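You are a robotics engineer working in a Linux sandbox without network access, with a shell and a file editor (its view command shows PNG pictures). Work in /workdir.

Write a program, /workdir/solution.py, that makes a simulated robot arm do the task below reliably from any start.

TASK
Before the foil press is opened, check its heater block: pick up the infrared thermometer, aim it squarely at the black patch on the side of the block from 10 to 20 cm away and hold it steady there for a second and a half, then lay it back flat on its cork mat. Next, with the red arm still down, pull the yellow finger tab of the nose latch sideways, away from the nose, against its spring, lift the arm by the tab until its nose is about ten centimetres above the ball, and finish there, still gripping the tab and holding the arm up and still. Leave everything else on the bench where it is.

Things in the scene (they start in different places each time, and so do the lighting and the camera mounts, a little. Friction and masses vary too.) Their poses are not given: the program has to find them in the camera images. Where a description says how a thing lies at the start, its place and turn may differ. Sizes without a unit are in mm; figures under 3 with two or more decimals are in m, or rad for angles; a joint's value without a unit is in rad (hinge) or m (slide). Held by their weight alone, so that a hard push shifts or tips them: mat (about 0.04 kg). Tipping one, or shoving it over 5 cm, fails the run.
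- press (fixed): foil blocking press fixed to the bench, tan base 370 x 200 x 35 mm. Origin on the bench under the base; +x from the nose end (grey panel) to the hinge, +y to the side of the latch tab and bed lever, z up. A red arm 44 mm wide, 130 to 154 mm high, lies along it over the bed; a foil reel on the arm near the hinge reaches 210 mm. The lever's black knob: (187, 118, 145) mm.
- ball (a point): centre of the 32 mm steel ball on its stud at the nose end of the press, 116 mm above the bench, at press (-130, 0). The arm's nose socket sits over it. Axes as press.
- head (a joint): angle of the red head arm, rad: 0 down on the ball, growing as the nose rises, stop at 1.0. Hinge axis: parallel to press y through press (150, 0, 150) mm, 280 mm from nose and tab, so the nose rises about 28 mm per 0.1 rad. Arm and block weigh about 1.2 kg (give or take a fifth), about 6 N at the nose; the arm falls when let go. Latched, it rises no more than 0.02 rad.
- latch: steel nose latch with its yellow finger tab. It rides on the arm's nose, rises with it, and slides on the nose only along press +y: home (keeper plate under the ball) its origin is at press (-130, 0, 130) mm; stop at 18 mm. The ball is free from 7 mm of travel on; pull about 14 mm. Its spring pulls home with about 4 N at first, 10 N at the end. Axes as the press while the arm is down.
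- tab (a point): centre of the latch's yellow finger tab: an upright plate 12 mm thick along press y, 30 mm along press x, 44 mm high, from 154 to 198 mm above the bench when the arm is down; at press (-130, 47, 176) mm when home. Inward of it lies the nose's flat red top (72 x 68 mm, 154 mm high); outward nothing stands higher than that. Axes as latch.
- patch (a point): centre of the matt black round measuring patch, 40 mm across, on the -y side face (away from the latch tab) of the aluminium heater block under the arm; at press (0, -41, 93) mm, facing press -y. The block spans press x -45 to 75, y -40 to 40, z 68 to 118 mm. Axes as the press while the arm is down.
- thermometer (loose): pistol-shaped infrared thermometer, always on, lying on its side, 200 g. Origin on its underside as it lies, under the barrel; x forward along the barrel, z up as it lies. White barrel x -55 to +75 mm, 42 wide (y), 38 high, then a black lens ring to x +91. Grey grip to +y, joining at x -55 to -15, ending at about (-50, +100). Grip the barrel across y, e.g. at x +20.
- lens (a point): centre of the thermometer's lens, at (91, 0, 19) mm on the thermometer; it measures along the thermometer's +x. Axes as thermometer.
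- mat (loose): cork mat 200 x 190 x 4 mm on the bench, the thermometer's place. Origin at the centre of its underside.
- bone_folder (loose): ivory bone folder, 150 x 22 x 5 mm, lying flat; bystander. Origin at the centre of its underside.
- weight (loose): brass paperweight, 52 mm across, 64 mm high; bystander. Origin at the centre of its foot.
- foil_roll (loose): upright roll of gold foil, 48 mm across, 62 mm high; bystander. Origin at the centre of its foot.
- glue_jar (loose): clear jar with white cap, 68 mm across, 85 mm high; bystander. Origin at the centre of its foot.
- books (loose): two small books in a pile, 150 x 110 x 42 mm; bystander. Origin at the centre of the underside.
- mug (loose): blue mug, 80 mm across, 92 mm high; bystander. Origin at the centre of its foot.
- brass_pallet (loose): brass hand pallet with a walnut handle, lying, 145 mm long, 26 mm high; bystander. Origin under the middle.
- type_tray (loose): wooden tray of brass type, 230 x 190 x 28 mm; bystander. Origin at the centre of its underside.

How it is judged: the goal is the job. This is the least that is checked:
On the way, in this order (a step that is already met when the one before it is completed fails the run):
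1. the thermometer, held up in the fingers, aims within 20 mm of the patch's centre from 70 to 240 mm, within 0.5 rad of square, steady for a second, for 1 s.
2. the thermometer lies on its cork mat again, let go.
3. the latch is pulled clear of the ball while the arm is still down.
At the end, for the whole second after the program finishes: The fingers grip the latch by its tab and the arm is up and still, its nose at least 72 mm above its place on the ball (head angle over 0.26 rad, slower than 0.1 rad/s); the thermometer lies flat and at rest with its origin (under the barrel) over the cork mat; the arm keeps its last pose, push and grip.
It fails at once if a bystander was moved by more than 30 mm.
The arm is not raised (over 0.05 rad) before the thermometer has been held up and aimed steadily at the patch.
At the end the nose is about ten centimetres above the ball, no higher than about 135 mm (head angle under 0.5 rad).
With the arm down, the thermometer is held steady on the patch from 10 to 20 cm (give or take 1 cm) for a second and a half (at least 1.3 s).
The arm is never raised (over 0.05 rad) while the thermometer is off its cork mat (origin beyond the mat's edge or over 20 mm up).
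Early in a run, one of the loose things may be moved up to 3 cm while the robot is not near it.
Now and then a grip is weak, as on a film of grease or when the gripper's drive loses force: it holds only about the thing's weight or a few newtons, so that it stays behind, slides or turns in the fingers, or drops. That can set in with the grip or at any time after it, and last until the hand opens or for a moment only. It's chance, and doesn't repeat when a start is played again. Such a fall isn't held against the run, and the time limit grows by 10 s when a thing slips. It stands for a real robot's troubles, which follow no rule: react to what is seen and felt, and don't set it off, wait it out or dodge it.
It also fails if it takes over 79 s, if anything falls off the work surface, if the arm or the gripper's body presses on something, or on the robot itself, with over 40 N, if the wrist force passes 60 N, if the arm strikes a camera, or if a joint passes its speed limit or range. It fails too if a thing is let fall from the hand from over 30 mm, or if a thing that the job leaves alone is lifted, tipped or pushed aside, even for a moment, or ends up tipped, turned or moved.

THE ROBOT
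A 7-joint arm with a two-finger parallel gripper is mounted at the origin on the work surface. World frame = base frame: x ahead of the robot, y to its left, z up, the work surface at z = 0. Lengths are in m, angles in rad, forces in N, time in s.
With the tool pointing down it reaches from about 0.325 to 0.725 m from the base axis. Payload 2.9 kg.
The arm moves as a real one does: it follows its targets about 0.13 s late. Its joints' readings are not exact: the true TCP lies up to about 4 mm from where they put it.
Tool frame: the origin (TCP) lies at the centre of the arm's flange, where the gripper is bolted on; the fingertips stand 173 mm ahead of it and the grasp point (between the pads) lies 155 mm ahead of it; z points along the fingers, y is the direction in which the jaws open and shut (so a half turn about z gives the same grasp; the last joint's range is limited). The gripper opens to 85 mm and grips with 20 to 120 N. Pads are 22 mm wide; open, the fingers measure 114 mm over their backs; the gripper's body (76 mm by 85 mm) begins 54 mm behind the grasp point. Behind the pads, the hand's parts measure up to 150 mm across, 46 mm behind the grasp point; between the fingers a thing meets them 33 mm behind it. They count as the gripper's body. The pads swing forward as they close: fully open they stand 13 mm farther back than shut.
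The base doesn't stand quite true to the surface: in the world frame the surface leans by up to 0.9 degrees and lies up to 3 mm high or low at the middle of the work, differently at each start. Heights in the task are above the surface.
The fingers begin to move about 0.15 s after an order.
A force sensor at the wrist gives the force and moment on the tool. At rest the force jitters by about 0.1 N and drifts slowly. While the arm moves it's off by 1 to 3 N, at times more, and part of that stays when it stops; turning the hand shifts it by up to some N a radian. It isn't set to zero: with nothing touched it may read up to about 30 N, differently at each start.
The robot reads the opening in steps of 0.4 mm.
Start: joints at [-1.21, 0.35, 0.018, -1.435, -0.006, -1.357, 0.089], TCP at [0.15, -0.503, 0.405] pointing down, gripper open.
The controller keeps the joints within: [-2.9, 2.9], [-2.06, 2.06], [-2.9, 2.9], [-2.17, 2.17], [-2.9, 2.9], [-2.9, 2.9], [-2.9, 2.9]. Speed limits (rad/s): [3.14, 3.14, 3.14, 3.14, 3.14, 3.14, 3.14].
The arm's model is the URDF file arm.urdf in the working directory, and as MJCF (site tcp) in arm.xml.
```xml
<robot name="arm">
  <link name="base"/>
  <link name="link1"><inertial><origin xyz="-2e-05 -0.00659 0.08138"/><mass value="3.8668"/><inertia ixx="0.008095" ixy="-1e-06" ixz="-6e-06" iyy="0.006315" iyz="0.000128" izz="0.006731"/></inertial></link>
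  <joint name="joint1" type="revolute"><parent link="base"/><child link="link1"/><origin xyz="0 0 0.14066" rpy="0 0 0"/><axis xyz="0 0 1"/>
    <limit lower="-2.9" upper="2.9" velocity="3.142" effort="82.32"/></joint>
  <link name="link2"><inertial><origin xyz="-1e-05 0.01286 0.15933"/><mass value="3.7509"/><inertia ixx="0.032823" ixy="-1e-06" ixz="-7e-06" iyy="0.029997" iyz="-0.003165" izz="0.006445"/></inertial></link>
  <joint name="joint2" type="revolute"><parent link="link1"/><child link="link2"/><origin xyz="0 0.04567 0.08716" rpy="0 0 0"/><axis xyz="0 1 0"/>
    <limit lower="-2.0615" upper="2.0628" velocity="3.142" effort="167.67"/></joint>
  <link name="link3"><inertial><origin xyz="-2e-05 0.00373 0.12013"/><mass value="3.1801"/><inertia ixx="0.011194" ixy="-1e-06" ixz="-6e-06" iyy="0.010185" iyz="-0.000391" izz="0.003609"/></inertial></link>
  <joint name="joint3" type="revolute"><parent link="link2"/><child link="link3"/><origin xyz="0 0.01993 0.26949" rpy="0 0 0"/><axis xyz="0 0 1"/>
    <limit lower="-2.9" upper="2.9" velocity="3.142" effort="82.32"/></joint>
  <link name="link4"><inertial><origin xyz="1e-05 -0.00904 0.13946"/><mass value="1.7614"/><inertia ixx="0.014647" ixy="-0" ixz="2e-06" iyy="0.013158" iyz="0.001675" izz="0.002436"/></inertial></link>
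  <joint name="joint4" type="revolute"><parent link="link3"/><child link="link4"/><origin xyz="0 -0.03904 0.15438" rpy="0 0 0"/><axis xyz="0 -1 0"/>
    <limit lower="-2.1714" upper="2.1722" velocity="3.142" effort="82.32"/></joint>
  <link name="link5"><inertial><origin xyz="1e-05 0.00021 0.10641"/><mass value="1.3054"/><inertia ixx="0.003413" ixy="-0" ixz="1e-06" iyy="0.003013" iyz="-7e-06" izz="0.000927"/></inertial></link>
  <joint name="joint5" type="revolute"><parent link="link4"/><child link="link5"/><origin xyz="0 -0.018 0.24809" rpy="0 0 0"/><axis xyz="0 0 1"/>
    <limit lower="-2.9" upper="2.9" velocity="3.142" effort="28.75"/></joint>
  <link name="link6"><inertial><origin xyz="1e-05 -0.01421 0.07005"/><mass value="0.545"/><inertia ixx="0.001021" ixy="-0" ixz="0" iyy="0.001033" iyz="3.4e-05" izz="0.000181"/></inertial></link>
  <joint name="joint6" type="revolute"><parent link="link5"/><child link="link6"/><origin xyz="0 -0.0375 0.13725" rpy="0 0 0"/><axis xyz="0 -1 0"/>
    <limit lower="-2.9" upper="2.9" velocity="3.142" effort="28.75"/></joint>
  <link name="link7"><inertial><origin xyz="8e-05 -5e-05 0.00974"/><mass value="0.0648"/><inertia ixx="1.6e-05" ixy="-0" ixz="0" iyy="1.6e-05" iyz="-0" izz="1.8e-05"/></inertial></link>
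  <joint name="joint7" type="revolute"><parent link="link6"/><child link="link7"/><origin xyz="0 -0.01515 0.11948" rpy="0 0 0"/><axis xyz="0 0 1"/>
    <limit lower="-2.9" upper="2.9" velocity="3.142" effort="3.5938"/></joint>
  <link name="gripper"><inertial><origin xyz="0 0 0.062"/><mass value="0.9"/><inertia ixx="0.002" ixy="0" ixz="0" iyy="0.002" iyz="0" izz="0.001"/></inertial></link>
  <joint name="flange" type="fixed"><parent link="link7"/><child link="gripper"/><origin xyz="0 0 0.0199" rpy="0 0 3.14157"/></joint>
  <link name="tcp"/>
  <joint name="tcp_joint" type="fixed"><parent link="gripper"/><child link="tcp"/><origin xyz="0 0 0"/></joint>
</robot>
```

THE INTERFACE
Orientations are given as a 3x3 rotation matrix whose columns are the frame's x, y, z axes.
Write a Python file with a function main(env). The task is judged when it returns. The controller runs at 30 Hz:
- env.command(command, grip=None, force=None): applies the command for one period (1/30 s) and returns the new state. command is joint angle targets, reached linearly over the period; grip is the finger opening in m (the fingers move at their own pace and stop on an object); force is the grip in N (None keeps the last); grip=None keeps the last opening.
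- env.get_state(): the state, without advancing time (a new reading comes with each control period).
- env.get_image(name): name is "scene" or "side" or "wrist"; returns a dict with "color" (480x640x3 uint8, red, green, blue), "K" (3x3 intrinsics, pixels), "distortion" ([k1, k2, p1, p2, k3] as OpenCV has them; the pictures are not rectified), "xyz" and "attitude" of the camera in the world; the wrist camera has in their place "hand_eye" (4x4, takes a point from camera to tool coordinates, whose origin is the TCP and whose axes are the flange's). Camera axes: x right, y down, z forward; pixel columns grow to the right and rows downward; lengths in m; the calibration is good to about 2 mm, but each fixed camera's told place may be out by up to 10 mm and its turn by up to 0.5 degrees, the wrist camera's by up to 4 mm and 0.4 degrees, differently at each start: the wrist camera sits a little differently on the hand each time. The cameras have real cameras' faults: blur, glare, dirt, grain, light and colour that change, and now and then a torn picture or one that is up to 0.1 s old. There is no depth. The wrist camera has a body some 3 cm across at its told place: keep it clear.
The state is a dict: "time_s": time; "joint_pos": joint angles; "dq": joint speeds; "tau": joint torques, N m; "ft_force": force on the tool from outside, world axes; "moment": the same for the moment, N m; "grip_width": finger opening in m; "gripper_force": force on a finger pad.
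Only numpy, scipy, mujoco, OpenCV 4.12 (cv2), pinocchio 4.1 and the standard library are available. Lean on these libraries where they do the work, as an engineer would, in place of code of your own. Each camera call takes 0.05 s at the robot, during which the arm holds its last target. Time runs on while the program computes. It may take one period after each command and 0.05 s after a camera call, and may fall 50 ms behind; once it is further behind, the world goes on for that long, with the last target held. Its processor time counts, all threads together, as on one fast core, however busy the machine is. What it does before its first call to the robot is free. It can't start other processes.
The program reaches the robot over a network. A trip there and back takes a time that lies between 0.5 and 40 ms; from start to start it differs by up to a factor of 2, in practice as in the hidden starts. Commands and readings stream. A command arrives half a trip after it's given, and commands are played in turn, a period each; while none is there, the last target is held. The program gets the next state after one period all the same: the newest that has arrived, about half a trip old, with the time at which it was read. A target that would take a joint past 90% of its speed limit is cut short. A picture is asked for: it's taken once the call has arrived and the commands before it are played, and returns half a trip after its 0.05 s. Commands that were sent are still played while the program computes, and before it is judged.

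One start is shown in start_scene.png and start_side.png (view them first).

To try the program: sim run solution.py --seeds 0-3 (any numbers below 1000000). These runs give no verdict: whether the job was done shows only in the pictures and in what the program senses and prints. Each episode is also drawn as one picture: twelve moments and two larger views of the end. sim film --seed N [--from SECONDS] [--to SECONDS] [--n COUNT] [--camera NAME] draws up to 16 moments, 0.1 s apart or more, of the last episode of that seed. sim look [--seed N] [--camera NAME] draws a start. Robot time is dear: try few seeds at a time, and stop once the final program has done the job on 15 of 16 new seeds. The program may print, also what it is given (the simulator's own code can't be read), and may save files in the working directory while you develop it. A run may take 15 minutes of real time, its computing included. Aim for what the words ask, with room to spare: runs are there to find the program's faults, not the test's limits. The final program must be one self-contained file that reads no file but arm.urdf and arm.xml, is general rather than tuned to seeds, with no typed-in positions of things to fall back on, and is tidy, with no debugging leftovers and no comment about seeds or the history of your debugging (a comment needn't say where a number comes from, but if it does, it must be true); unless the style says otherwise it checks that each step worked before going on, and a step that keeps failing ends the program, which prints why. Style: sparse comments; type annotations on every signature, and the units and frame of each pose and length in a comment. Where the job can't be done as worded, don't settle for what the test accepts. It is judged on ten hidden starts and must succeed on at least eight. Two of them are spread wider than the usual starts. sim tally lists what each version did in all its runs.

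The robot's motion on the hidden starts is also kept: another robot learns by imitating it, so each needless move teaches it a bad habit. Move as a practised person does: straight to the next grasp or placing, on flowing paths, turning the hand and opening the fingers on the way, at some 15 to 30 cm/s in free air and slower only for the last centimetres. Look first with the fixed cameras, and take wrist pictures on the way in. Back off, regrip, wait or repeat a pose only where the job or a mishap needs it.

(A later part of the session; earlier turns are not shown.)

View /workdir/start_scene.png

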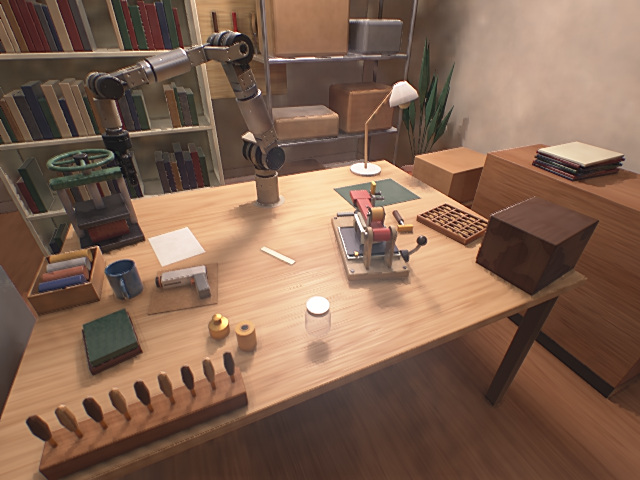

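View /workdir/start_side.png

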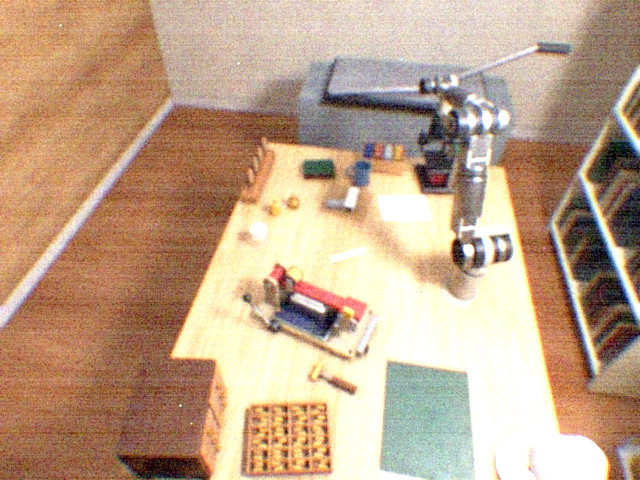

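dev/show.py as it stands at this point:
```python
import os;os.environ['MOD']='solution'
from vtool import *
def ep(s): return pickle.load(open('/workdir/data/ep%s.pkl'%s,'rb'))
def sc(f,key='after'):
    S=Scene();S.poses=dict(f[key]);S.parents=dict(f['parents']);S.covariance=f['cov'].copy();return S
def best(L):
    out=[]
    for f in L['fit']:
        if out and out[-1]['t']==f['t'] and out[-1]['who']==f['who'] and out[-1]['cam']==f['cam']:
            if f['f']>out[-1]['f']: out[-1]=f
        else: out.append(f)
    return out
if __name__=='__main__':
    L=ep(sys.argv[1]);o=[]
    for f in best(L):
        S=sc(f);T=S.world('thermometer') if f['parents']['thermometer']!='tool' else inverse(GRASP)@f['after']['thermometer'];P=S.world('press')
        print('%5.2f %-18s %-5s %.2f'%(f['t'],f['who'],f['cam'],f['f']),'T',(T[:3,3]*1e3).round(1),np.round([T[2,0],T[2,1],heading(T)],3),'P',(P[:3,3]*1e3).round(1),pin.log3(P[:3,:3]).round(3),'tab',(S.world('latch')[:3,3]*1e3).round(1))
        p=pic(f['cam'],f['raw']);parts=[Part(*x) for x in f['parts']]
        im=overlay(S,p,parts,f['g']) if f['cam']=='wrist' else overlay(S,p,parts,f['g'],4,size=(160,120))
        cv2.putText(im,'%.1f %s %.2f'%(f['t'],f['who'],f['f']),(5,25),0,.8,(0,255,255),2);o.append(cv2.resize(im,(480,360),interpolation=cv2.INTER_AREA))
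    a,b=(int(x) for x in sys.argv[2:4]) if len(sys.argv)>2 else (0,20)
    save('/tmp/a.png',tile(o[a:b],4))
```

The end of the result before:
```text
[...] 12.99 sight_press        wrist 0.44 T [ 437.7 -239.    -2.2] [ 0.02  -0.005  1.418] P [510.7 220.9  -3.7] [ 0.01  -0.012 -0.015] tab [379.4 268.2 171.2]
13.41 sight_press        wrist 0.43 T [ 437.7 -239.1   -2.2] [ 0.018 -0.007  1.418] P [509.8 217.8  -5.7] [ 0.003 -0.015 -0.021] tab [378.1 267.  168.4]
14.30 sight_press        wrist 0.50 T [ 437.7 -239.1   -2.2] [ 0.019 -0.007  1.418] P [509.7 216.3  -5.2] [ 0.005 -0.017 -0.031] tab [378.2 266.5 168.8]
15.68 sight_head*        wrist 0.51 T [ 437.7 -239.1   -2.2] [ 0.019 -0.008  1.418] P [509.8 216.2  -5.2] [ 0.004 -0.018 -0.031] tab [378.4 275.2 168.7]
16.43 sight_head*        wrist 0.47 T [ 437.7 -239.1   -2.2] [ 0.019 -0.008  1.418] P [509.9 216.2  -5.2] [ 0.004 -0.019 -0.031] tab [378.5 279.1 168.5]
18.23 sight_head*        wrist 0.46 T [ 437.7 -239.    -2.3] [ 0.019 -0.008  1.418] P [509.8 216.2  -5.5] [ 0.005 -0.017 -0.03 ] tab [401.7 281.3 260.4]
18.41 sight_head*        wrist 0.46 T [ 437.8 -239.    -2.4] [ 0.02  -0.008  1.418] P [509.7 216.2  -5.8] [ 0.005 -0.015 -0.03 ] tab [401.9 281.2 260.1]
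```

View /tmp/a.png

View /workdir/pics/film_27_3.png

```bash
cd /workdir/dev; cat > ft.py <<'E'
from show import *
L=ep(sys.argv[1]);a,b=map(float,sys.argv[2:4]);st=int(sys.argv[4]) if len(sys.argv)>4 else 2
C=[c for c in L['cmd'] if a<=c[2]['time_s']<=b];f0=C[0][2]['ft_force'];m0=C[0][2]['moment']
for q,g,s in C[::st]:
    A=fk(q)@GRASP;B=fk(s['joint_pos'])@GRASP
    print('%.2f'%s['time_s'],(B[:3,3]*1e3).round(1),'err',((A-B)[:3,3]*1e3).round(1),(pin.log3(A[:3,:3]@B[:3,:3].T)*1e3).round(0),'F',(s['ft_force']-f0).round(1),(s['moment']-m0).round(2),'w %.1f %.0f'%(s['grip_width']*1e3,s['gripper_force']))
E
python ft.py 3 2.9 4.8; python ft.py 3 9.3 10.4;python ft.py 3 13.9 18.5
```

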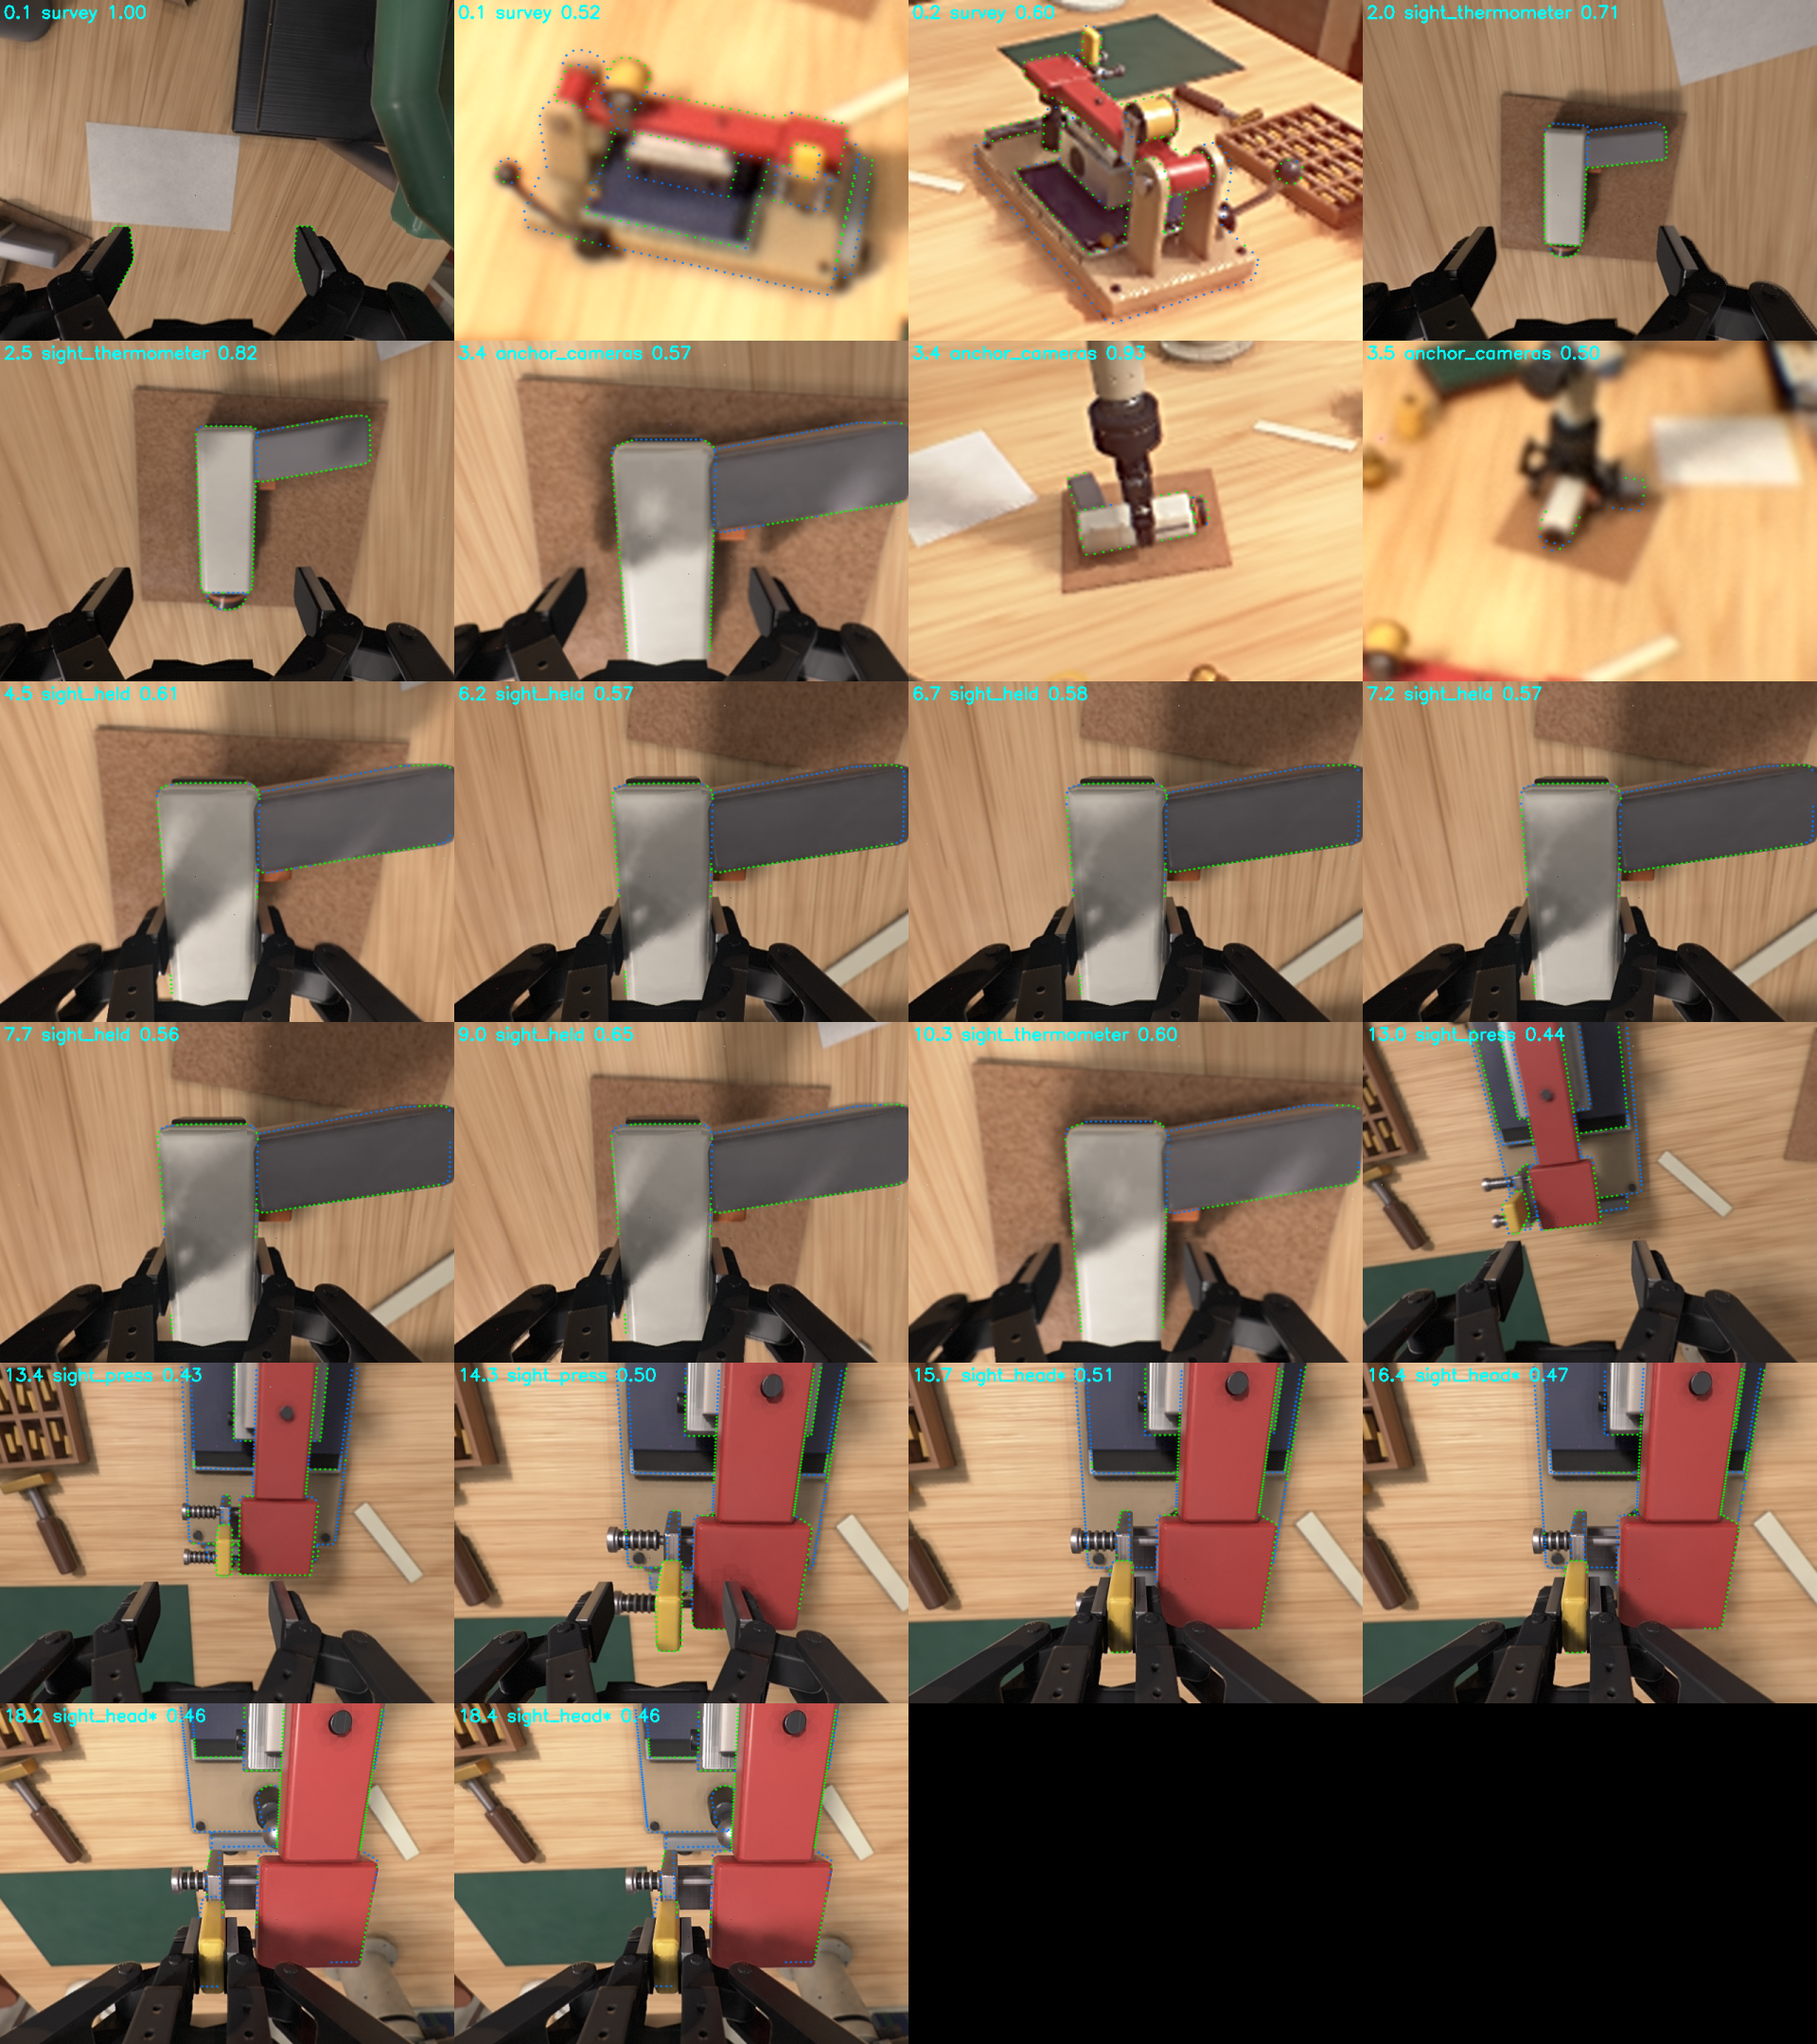

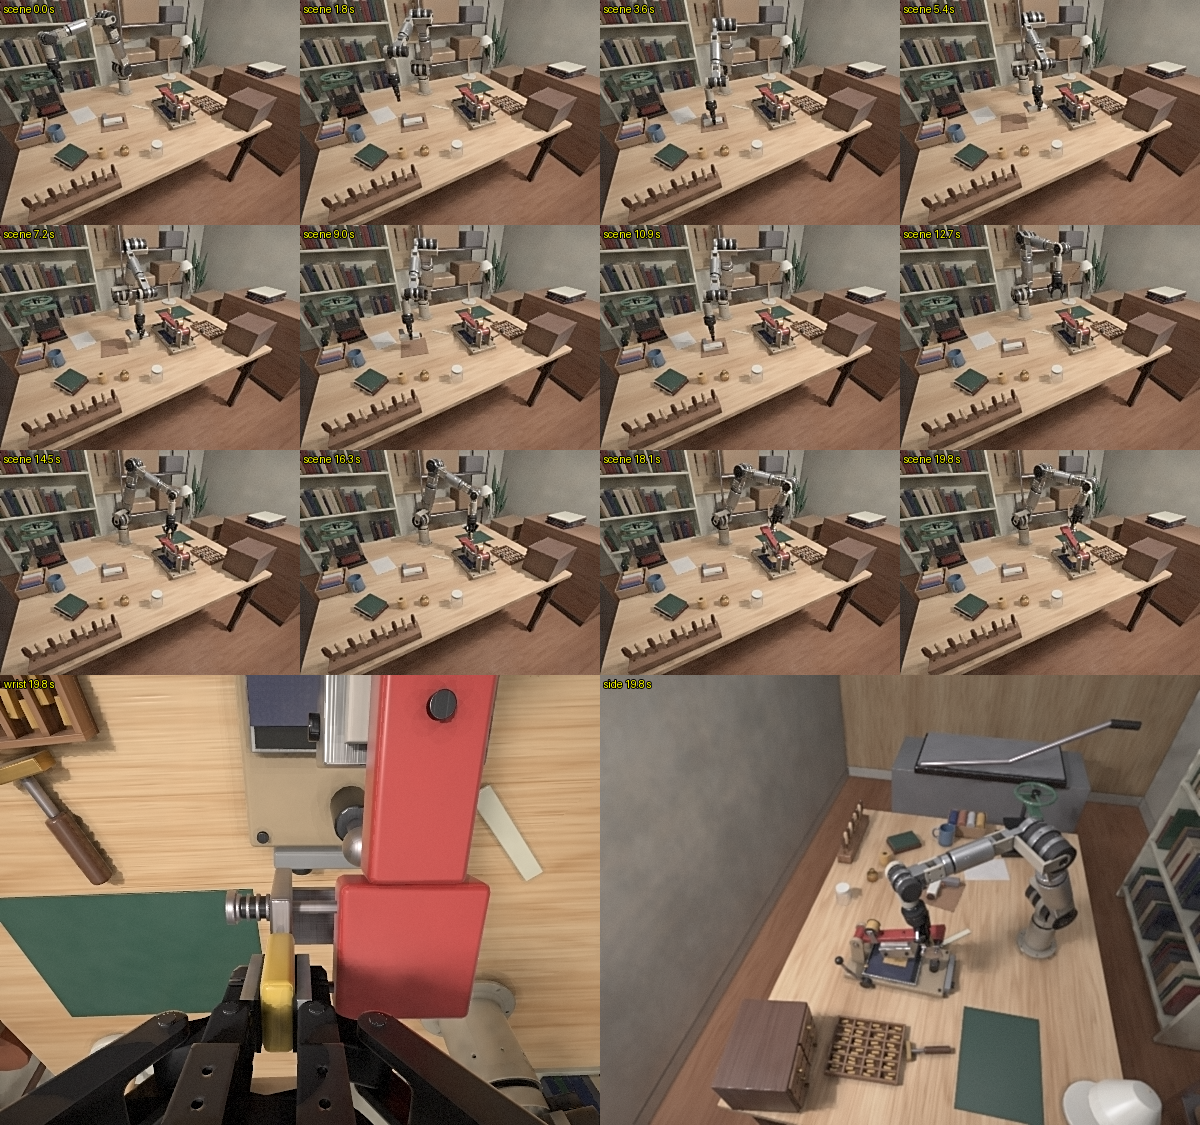

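```text
2.91 [ 442.4 -220.    43.9] err [ -2.1  -2.8 -12.2] [ 2.  1. -4.] F [0. 0. 0.] [0. 0. 0.] w 85.1 0
2.98 [ 442.  -220.4   37.8] err [ -1.7  -2.5 -10.2] [ 1.  1. -4.] F [ 0.4 -0.2  0.4] [ 0.01 -0.   -0.  ] w 85.1 0
3.04 [ 441.6 -220.8   32.6] err [-1.3 -2.  -8.3] [ 1.  1. -3.] F [ 0.2 -0.4  0.7] [ 0.   -0.01 -0.01] w 85.1 0
3.11 [ 441.2 -221.3   28.3] err [-0.9 -1.5 -6.4] [ 0.  0. -2.] F [-0.1  0.2  0.4] [ 0.01 -0.01 -0.  ] w 85.1 0
3.17 [ 440.9 -221.8   24.8] err [-0.6 -1.1 -4.2] [ 0.  0. -2.] F [0.2 0.4 0.5] [ 0.   -0.01 -0.  ] w 85.1 0
3.24 [ 440.5 -222.2   22.4] err [-0.3 -0.6 -2.2] [ 0. -0. -1.] F [ 0.4 -0.4  0.6] [ 0.    0.   -0.01] w 85.1 0
3.31 [ 440.3 -222.6   21.1] err [-0.1 -0.2 -0.9] [-0. -0.  0.] F [ 0.3 -0.2  0.8] [-0.   -0.   -0.01] w 85.1 0
3.53 [ 440.3 -222.9   20.4] err [-0.1  0.1 -0.2] [0. 0. 0.] F [ 0.3 -0.1  0.8] [ 0.   -0.   -0.01] w 71.7 0
3.60 [ 440.3 -222.9   20.3] err [-0.1  0.1 -0.1] [0. 0. 0.] F [ 0.1 -0.1  0.8] [ 0.    0.   -0.01] w 62.2 0
3.67 [ 440.3 -222.9   20.3] err [-0.1  0.1 -0.1] [0. 0. 0.] F [ 0.2 -0.   0.9] [ 0.01  0.   -0.01] w 52.3 0
3.73 [ 440.1 -222.9   20.3] err [ 0.2  0.1 -0.1] [-0. -1. -0.] F [-3.  -0.3  4.7] [ 0.07  0.59 -0.02] w 42.0 1
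3.80 [ 441.2 -223.4   20.7] err [-0.9  0.6 -0.4] [1. 3. 0.] F [2.9 1.  8.6] [ 0.18  0.14 -0.02] w 41.2 63
3.87 [ 441.  -223.3   20.6] err [-0.7  0.5 -0.2] [ 1.  2. -0.] F [2.1 0.9 6.6] [0.1  0.08 0.  ] w 41.2 63
3.93 [ 440.9 -223.3   20.6] err [-0.7  0.5  0.9] [ 1.  2. -0.] F [1.9 0.2 6.4] [-0.03  0.14 -0.01] w 41.2 63
4.00 [ 440.9 -223.4   20.6] err [-0.6  0.6  4.1] [ 1.  2. -0.] F [2.2 0.9 8.1] [ 0.16  0.16 -0.01] w 41.2 63
4.07 [ 440.7 -223.5   20.6] err [-0.4  0.8  9.9] [1. 2. 0.] F [2.6 0.8 6.6] [0.11 0.13 0.01] w 41.2 63
4.13 [ 437.3 -222.5   21.6] err [ 3.2  0.3 17.9] [-3. -7. -8.] F [ 0.5  0.  -3.7] [ 0.04 -0.01  0.  ] w 41.2 62
4.20 [ 434.4 -221.8   27.3] err [ 6.5  0.8 24.1] [ -6. -14.  -4.] F [ 0.3  0.4 -3.4] [ 0.06  0.04 -0.01] w 41.2 62
4.27 [ 435.3 -222.4   37.7] err [ 6.3  3.7 28.4] [ -5. -11.  -1.] F [ 1.2 -0.2 -2.4] [ 0.01 -0.05 -0.  ] w 41.2 62
4.33 [ 436.7 -222.5   50.4] err [ 6.4  8.1 31.9] [-3. -7.  2.] F [ 0.2 -1.2 -3. ] [ 0.01 -0.04 -0.  ] w 41.2 62
4.40 [ 437.2 -221.6   65.1] err [ 8.3 13.9 33.4] [-2. -7.  7.] F [-0.  -2.1 -1.7] [-0.16  0.04 -0.  ] w 41.2 62
4.52 [ 441.7 -212.9   88.9] err [ 7.1 14.7 24.4] [-9. -5. 11.] F [ 0.2  0.3 -1.4] [ 0.02 -0.04 -0.01] w 41.2 62
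4.58 [ 443.1 -206.1   98.9] err [10.  20.3 26.4] [-20.  -8.  22.] F [ 0.3  0.3 -1.9] [ 0.06 -0.01 -0.01] w 41.2 62
4.65 [ 444.7 -200.1  110.7] err [13.6 29.2 23. ] [-19.  -9.  40.] F [ 0.1 -1.6 -1.3] [-0.11  0.   -0.01] w 41.2 62
4.72 [ 448.  -190.5  121.7] err [16.  36.  16.7] [-14.  -7.  51.] F [-0.1 -0.7 -1.1] [-0.07  0.02 -0.  ] w 41.2 62
4.78 [ 453.4 -176.   129.3] err [16.3 38.2 10.9] [-11.  -6.  53.] F [-0.2 -1.8 -0.8] [-0.04  0.01 -0.01] w 41.2 62
9.32 [ 441.5 -225.5   63.6] err [ -1.9   1.8 -18.1] [3. 6. 4.] F [0. 0. 0.] [0. 0. 0.] w 41.2 62
9.38 [ 441.5 -225.1   55.3] err [ -1.8   1.4 -15.5] [3. 6. 4.] F [-0.1  0.6 -0.3] [-0.   -0.03 -0.  ] w 41.2 62
9.45 [ 441.2 -224.2   47.8] err [ -1.5   0.6 -12.8] [1. 5. 3.] F [-0.1  0.5  0.2] [ 0.02 -0.01  0.  ] w 41.2 62
9.52 [ 441.1 -223.4   41.3] err [ -1.4  -0.3 -10.6] [-0.  4.  2.] F [0.4 0.5 0.1] [ 0.02 -0.02  0.  ] w 41.2 62
9.58 [ 440.9 -222.8   35.8] err [-1.2 -0.8 -8.6] [-1.  3.  2.] F [0.3 0.8 0.2] [ 0.03 -0.02 -0.  ] w 41.2 62
9.65 [ 440.5 -223.1   31.3] err [-0.8 -0.6 -6.8] [-1.  2.  1.] F [ 0.2  0.7 -0.2] [ 0.01 -0.02 -0.01] w 41.2 62
9.72 [ 440.2 -223.3   27.6] err [-0.5 -0.3 -4.6] [-1.  1.  0.] F [ 0.4  0.6 -0.1] [ 0.   -0.02  0.01] w 41.2 62
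9.78 [ 440.  -223.4   25.1] err [-0.3 -0.3 -2.6] [-1.  1.  0.] F [ 0.2  0.9 -0.2] [ 0.02 -0.02 -0.  ] w 41.2 62
9.85 [ 439.9 -223.5   23.6] err [-0.2 -0.1 -1.2] [-0.  0.  0.] F [ 0.5  0.8 -0.1] [ 0.02 -0.01 -0.  ] w 41.2 62
9.92 [ 439.8 -223.6   22.9] err [-0.1 -0.  -0.5] [-0.  0.  0.] F [0.4 0.8 0. ] [ 0.02 -0.02 -0.01] w 41.2 62
9.98 [ 439.8 -223.7   22.7] err [-0.1  0.  -0.3] [-0.  0.  0.] F [0.4 0.7 0.1] [ 0.01 -0.02 -0.01] w 41.2 62
10.05 [ 439.8 -223.7   22.6] err [-0.1  0.  -0.2] [-0.  0.  0.] F [0.1 1.  1.7] [-0.01  0.03 -0.01] w 42.8 0
10.12 [ 439.8 -223.7   22.7] err [-0.1  0.1 -0.3] [-0.  0.  0.] F [0.4 0.9 2.6] [-0.01 -0.   -0.  ] w 51.9 0
10.18 [ 439.8 -223.7   22.8] err [-0.1  0.1 -0.4] [-0.  0.  0.] F [0.5 0.8 2.8] [-0.01 -0.   -0.  ] w 61.8 0
10.30 [ 439.8 -223.8   22.7] err [-0.1  0.2  0.1] [0. 0. 0.] F [0.4 0.5 2.6] [-0.02 -0.   -0.01] w 70.1 0
10.37 [ 439.7 -223.9   22.8] err [-0.1  0.3  1.8] [ 1.  0. -0.] F [0.1 0.8 2.4] [-0.02  0.01 -0.  ] w 70.1 0
13.91 [380.1 266.5 191.4] err [-2.   1.5 -9.9] [ 0.  4. -1.] F [0. 0. 0.] [0. 0. 0.] w 60.2 0
13.97 [379.7 266.7 186.3] err [-1.6  1.3 -8.2] [ 1.  3. -1.] F [-0.5  0.3  0. ] [ 0.   -0.01 -0.01] w 60.2 0
14.04 [379.3 266.8 182. ] err [-1.2  1.1 -6.2] [1. 2. 0.] F [-0.5  0.3  0.3] [-0.02 -0.02 -0.01] w 60.2 0
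14.11 [378.9 267.3 178.6] err [-0.8  0.7 -4. ] [1. 1. 0.] F [-0.5  0.3  0.1] [-0.   -0.01 -0.01] w 60.2 0
14.18 [378.5 267.6 176.4] err [-0.4  0.4 -2.2] [ 1.  1. -0.] F [-0.  -0.1  0.2] [-0.   -0.01 -0.01] w 60.2 0
14.24 [378.3 267.8 175.1] err [-0.2  0.2 -0.9] [ 1.  1. -0.] F [-0.1 -0.1 -0.1] [-0.   -0.02 -0.01] w 60.2 0
14.37 [378.2 268.  174.5] err [-0.1 -0.1 -0.3] [ 0.  1. -1.] F [ 0.  -0.   0.5] [-0.01 -0.01 -0.01] w 59.4 0
14.43 [378.1 268.1 174.4] err [-0.1 -0.1 -0.2] [ 0.  0. -1.] F [0.1 0.  0.3] [-0.01 -0.02 -0.01] w 50.7 0
14.50 [378.1 268.1 174.3] err [-0.  -0.1 -0.1] [ 0.  0. -0.] F [-0.  -0.1  0.2] [-0.01 -0.02 -0.01] w 40.4 0
14.57 [378.1 268.1 174.3] err [-0.  -0.1 -0.1] [ 0.  0. -0.] F [-0.  -0.1  0.1] [-0.01 -0.02 -0.  ] w 30.5 0
14.63 [378.1 268.1 174.3] err [ 0.  -0.1 -0.1] [ 0.  0. -0.] F [-0.1 -0.1  0.3] [-0.01 -0.01 -0.  ] w 20.6 0
14.70 [378.  266.8 174.3] err [ 0.1  1.2 -0.1] [ 3. -1. 13.] F [ 1.4 -1.2  2. ] [-0.43 -0.24 -0.09] w 11.5 64
14.77 [378.  266.7 174.3] err [ 0.1  1.3 -0.1] [ 2. -1. 14.] F [ 0.4 -2.4  4.9] [-0.41 -0.21 -0.08] w 11.5 64
14.83 [378.  266.6 174.3] err [ 0.1  1.6 -0.1] [ 1. -1. 14.] F [-0.9 -1.9  4.3] [-0.29  0.03 -0.08] w 11.5 64
14.90 [378.  266.6 174.3] err [ 0.1  2.6 -0.1] [ 2. -1. 12.] F [-0.9 -1.6  3.9] [-0.15  0.07 -0.18] w 11.5 64
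14.97 [378.  266.6 174.2] err [0.2 4.5 0. ] [ 2. -1. 11.] F [-0.9 -0.9  9.3] [-0.11  0.09 -0.24] w 11.5 65
15.03 [378.  266.7 174.1] err [0.2 6.9 0.1] [ 3. -0. 11.] F [-2.7 -2.  13.3] [-0.23  0.44 -0.27] w 11.5 65
15.10 [378.2 266.9 174. ] err [0.2 9.4 0.2] [ 4. -1. 14.] F [-6.9 -5.5 16.7] [-0.76  1.1  -0.16] w 11.5 66
15.17 [378.2 268.9 174. ] err [0.2 9.5 0.2] [ 5. -1. 14.] F [-5.7 -4.9 17. ] [-0.77  0.99 -0.18] w 11.5 66
15.23 [378.3 270.9 174. ] err [0.1 9.  0.3] [ 6. -1. 14.] F [-6.6 -6.2 16.6] [-0.86  1.05 -0.18] w 11.5 66
15.30 [378.4 272.5 174. ] err [0.1 8.  0.3] [ 6. -1. 14.] F [-6.5 -6.7 17. ] [-0.91  1.1  -0.2 ] w 11.5 66
15.37 [378.4 273.5 174. ] err [0.1 6.9 0.3] [ 6. -1. 14.] F [-6.1 -6.7 17.2] [-0.98  1.07 -0.17] w 11.5 66
15.43 [378.4 274.  174. ] err [0.  6.5 0.3] [ 6. -1. 14.] F [-6.3 -7.  17. ] [-0.99  1.07 -0.16] w 11.5 66
15.50 [378.4 274.1 174. ] err [0.  6.4 0.3] [ 6. -1. 14.] F [-6.3 -7.  17. ] [-1.    1.08 -0.16] w 11.5 66
15.57 [378.5 274.1 174. ] err [0.  6.3 0.3] [ 7. -2. 14.] F [-6.4 -7.1 17. ] [-1.    1.09 -0.16] w 11.5 66
15.63 [378.5 274.2 174. ] err [0.  6.3 0.3] [ 7. -2. 14.] F [-6.5 -7.1 17.1] [-1.    1.1  -0.16] w 11.5 66
15.75 [378.5 274.2 174. ] err [0.  6.6 0.3] [ 7. -2. 14.] F [-6.4 -7.2 16.9] [-0.99  1.09 -0.15] w 11.5 66
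15.82 [378.5 274.2 174. ] err [0.  7.4 0.3] [ 7. -2. 14.] F [-6.6 -7.2 16.8] [-1.    1.1  -0.14] w 11.5 66
15.88 [378.5 274.7 174. ] err [0.1 8.6 0.3] [ 7. -2. 14.] F [-6.7 -7.5 16.9] [-1.03  1.11 -0.15] w 11.5 66
15.95 [378.5 275.6 174. ] err [0.1 9.2 0.3] [ 7. -2. 15.] F [-6.7 -7.7 17.3] [-1.07  1.12 -0.15] w 11.5 66
16.02 [378.6 276.9 174. ] err [0.1 8.7 0.3] [ 7. -2. 15.] F [-7.  -8.3 17.2] [-1.13  1.13 -0.16] w 11.5 66
16.08 [378.6 277.8 174. ] err [0.  7.9 0.3] [ 8. -2. 15.] F [-7.1 -8.2 17. ] [-1.16  1.16 -0.15] w 11.5 66
16.15 [378.6 278.4 174. ] err [0.  7.4 0.3] [ 8. -2. 15.] F [-7.  -8.5 17.4] [-1.18  1.16 -0.16] w 11.5 66
16.22 [378.6 278.5 173.9] err [0.  7.2 0.3] [ 8. -2. 15.] F [-7.2 -8.6 17.7] [-1.19  1.17 -0.15] w 11.5 66
16.28 [378.6 278.6 174. ] err [-0.   7.1  0.3] [ 8. -2. 15.] F [-7.1 -8.7 17.6] [-1.18  1.17 -0.15] w 11.5 66
16.35 [378.6 278.6 174. ] err [0.  7.1 0.3] [ 8. -2. 15.] F [-7.1 -8.6 17.5] [-1.19  1.18 -0.14] w 11.5 66
16.47 [378.6 278.6 173.9] err [0.  7.1 0.6] [ 8. -1. 15.] F [-7.2 -8.6 17.6] [-1.19  1.18 -0.15] w 11.5 66
16.53 [378.6 278.6 174. ] err [0.2 7.1 2.1] [ 8.  4. 15.] F [-6.6 -8.5 15.7] [-1.15  1.04 -0.11] w 11.5 66
16.60 [378.6 278.5 174.1] err [0.5 7.1 4.9] [ 9. 12. 15.] F [-4.7 -8.2  7.7] [-0.93  0.48 -0.12] w 11.5 64
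16.67 [378.6 278.4 174.4] err [1.  7.2 8.9] [12. 20. 14.] F [-1.5 -7.9 -4.4] [-0.53 -0.65 -0.17] w 11.5 62
16.73 [378.8 278.1 176.8] err [ 1.5  7.5 11.8] [14. 27. 14.] F [-1.4 -8.1 -4.2] [-0.43 -0.61 -0.2 ] w 11.5 62
16.80 [379.3 277.9 181. ] err [ 2.   7.6 13.7] [14. 33. 14.] F [-2.3 -7.5 -4.2] [-0.39 -0.53 -0.16] w 11.5 62
16.87 [380.  277.6 186.2] err [ 2.5  7.8 15.3] [14. 38. 16.] F [-3.3 -7.  -3.9] [-0.43 -0.44 -0.09] w 11.5 62
16.93 [380.9 277.4 192.4] err [ 3.1  8.  16.4] [15. 41. 16.] F [-4.2 -6.8 -2.7] [-0.46 -0.37 -0.04] w 11.5 62
17.00 [382.1 277.4 199.1] err [ 3.7  7.9 17.3] [15. 44. 16.] F [-4.6 -8.2 -2.9] [-0.47 -0.28 -0.02] w 11.5 62
17.07 [383.6 277.5 206.4] err [ 4.3  7.8 17.7] [16. 46. 16.] F [-5.5 -7.7 -2.2] [-0.47 -0.23  0.  ] w 11.5 62
17.13 [385.3 277.6 214. ] err [ 4.8  7.5 17.8] [16. 47. 16.] F [-5.9 -8.  -2.6] [-0.47 -0.17  0.01] w 11.5 62
17.20 [387.3 277.7 221.6] err [ 5.3  7.3 17.6] [17. 46. 16.] F [-6.2 -7.9 -1.9] [-0.49 -0.1   0.04] w 11.5 62
17.27 [389.5 277.8 229.3] err [ 5.6  7.1 16.9] [17. 45. 15.] F [-6.7 -8.7 -2.3] [-0.5  -0.04  0.05] w 11.5 62
17.33 [391.8 277.9 236.6] err [ 5.7  6.9 16. ] [17. 42. 15.] F [-7.5 -8.8 -1.2] [-0.51  0.02  0.07] w 11.5 62
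17.40 [394.2 278.  243.6] err [ 5.7  6.7 14.8] [17. 38. 15.] F [-8.  -8.6 -1.1] [-0.51  0.1   0.1 ] w 11.5 62
17.47 [396.6 278.  249.9] err [ 5.5  6.6 13.3] [17. 33. 15.] F [-8.2 -8.7 -0.5] [-0.52  0.15  0.11] w 11.5 62
17.53 [398.9 278.1 255.6] err [ 5.   6.5 11.5] [17. 27. 14.] F [-9.  -8.7 -0.1] [-0.51  0.21  0.13] w 11.5 62
17.60 [400.9 278.1 260.3] err [4.3 6.5 9.5] [17. 19. 14.] F [-9.1 -8.1  0.7] [-0.52  0.25  0.15] w 11.5 62
17.67 [402.5 278.1 264. ] err [3.3 6.4 7.3] [16. 11. 14.] F [-8.8 -9.   0.8] [-0.54  0.27  0.15] w 11.5 62
17.73 [403.6 278.4 266.4] err [2.3 6.  5.1] [16.  3. 13.] F [-8.6 -8.5  0.8] [-0.5   0.25  0.1 ] w 11.5 62
17.80 [404.1 278.9 267.6] err [1.8 5.6 3.9] [17. -2. 12.] F [-8.4 -8.5  0.6] [-0.45  0.16  0.03] w 11.5 62
17.87 [404.4 278.9 268.1] err [1.5 5.6 3.4] [17. -3. 11.] F [-8.5 -8.4  0.1] [-0.43  0.14  0.01] w 11.5 62
17.93 [404.5 278.9 268.3] err [1.5 5.6 3.1] [17. -4. 11.] F [-8.1 -8.5 -0. ] [-0.41  0.12  0.01] w 11.5 62
18.00 [404.5 278.9 268.4] err [1.4 5.6 3.1] [17. -4. 11.] F [-8.  -8.5 -0. ] [-0.41  0.11  0.01] w 11.5 62
18.07 [404.5 278.9 268.4] err [1.4 5.6 3. ] [17. -4. 11.] F [-8.1 -8.6  0.1] [-0.4   0.11  0.01] w 11.5 62
18.13 [404.5 278.9 268.4] err [1.4 5.6 3. ] [17. -4. 11.] F [-8.  -8.6 -0.1] [-0.41  0.1   0.01] w 11.5 62
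18.26 [404.5 278.9 268.5] err [1.4 5.6 3. ] [17. -4. 11.] F [-8.1 -8.4 -0.1] [-0.41  0.1   0.01] w 11.5 62
18.32 [404.5 278.9 268.5] err [1.4 5.6 3. ] [17. -4. 11.] F [-8.  -8.4 -0.1] [-0.41  0.11  0.01] w 11.5 62
```

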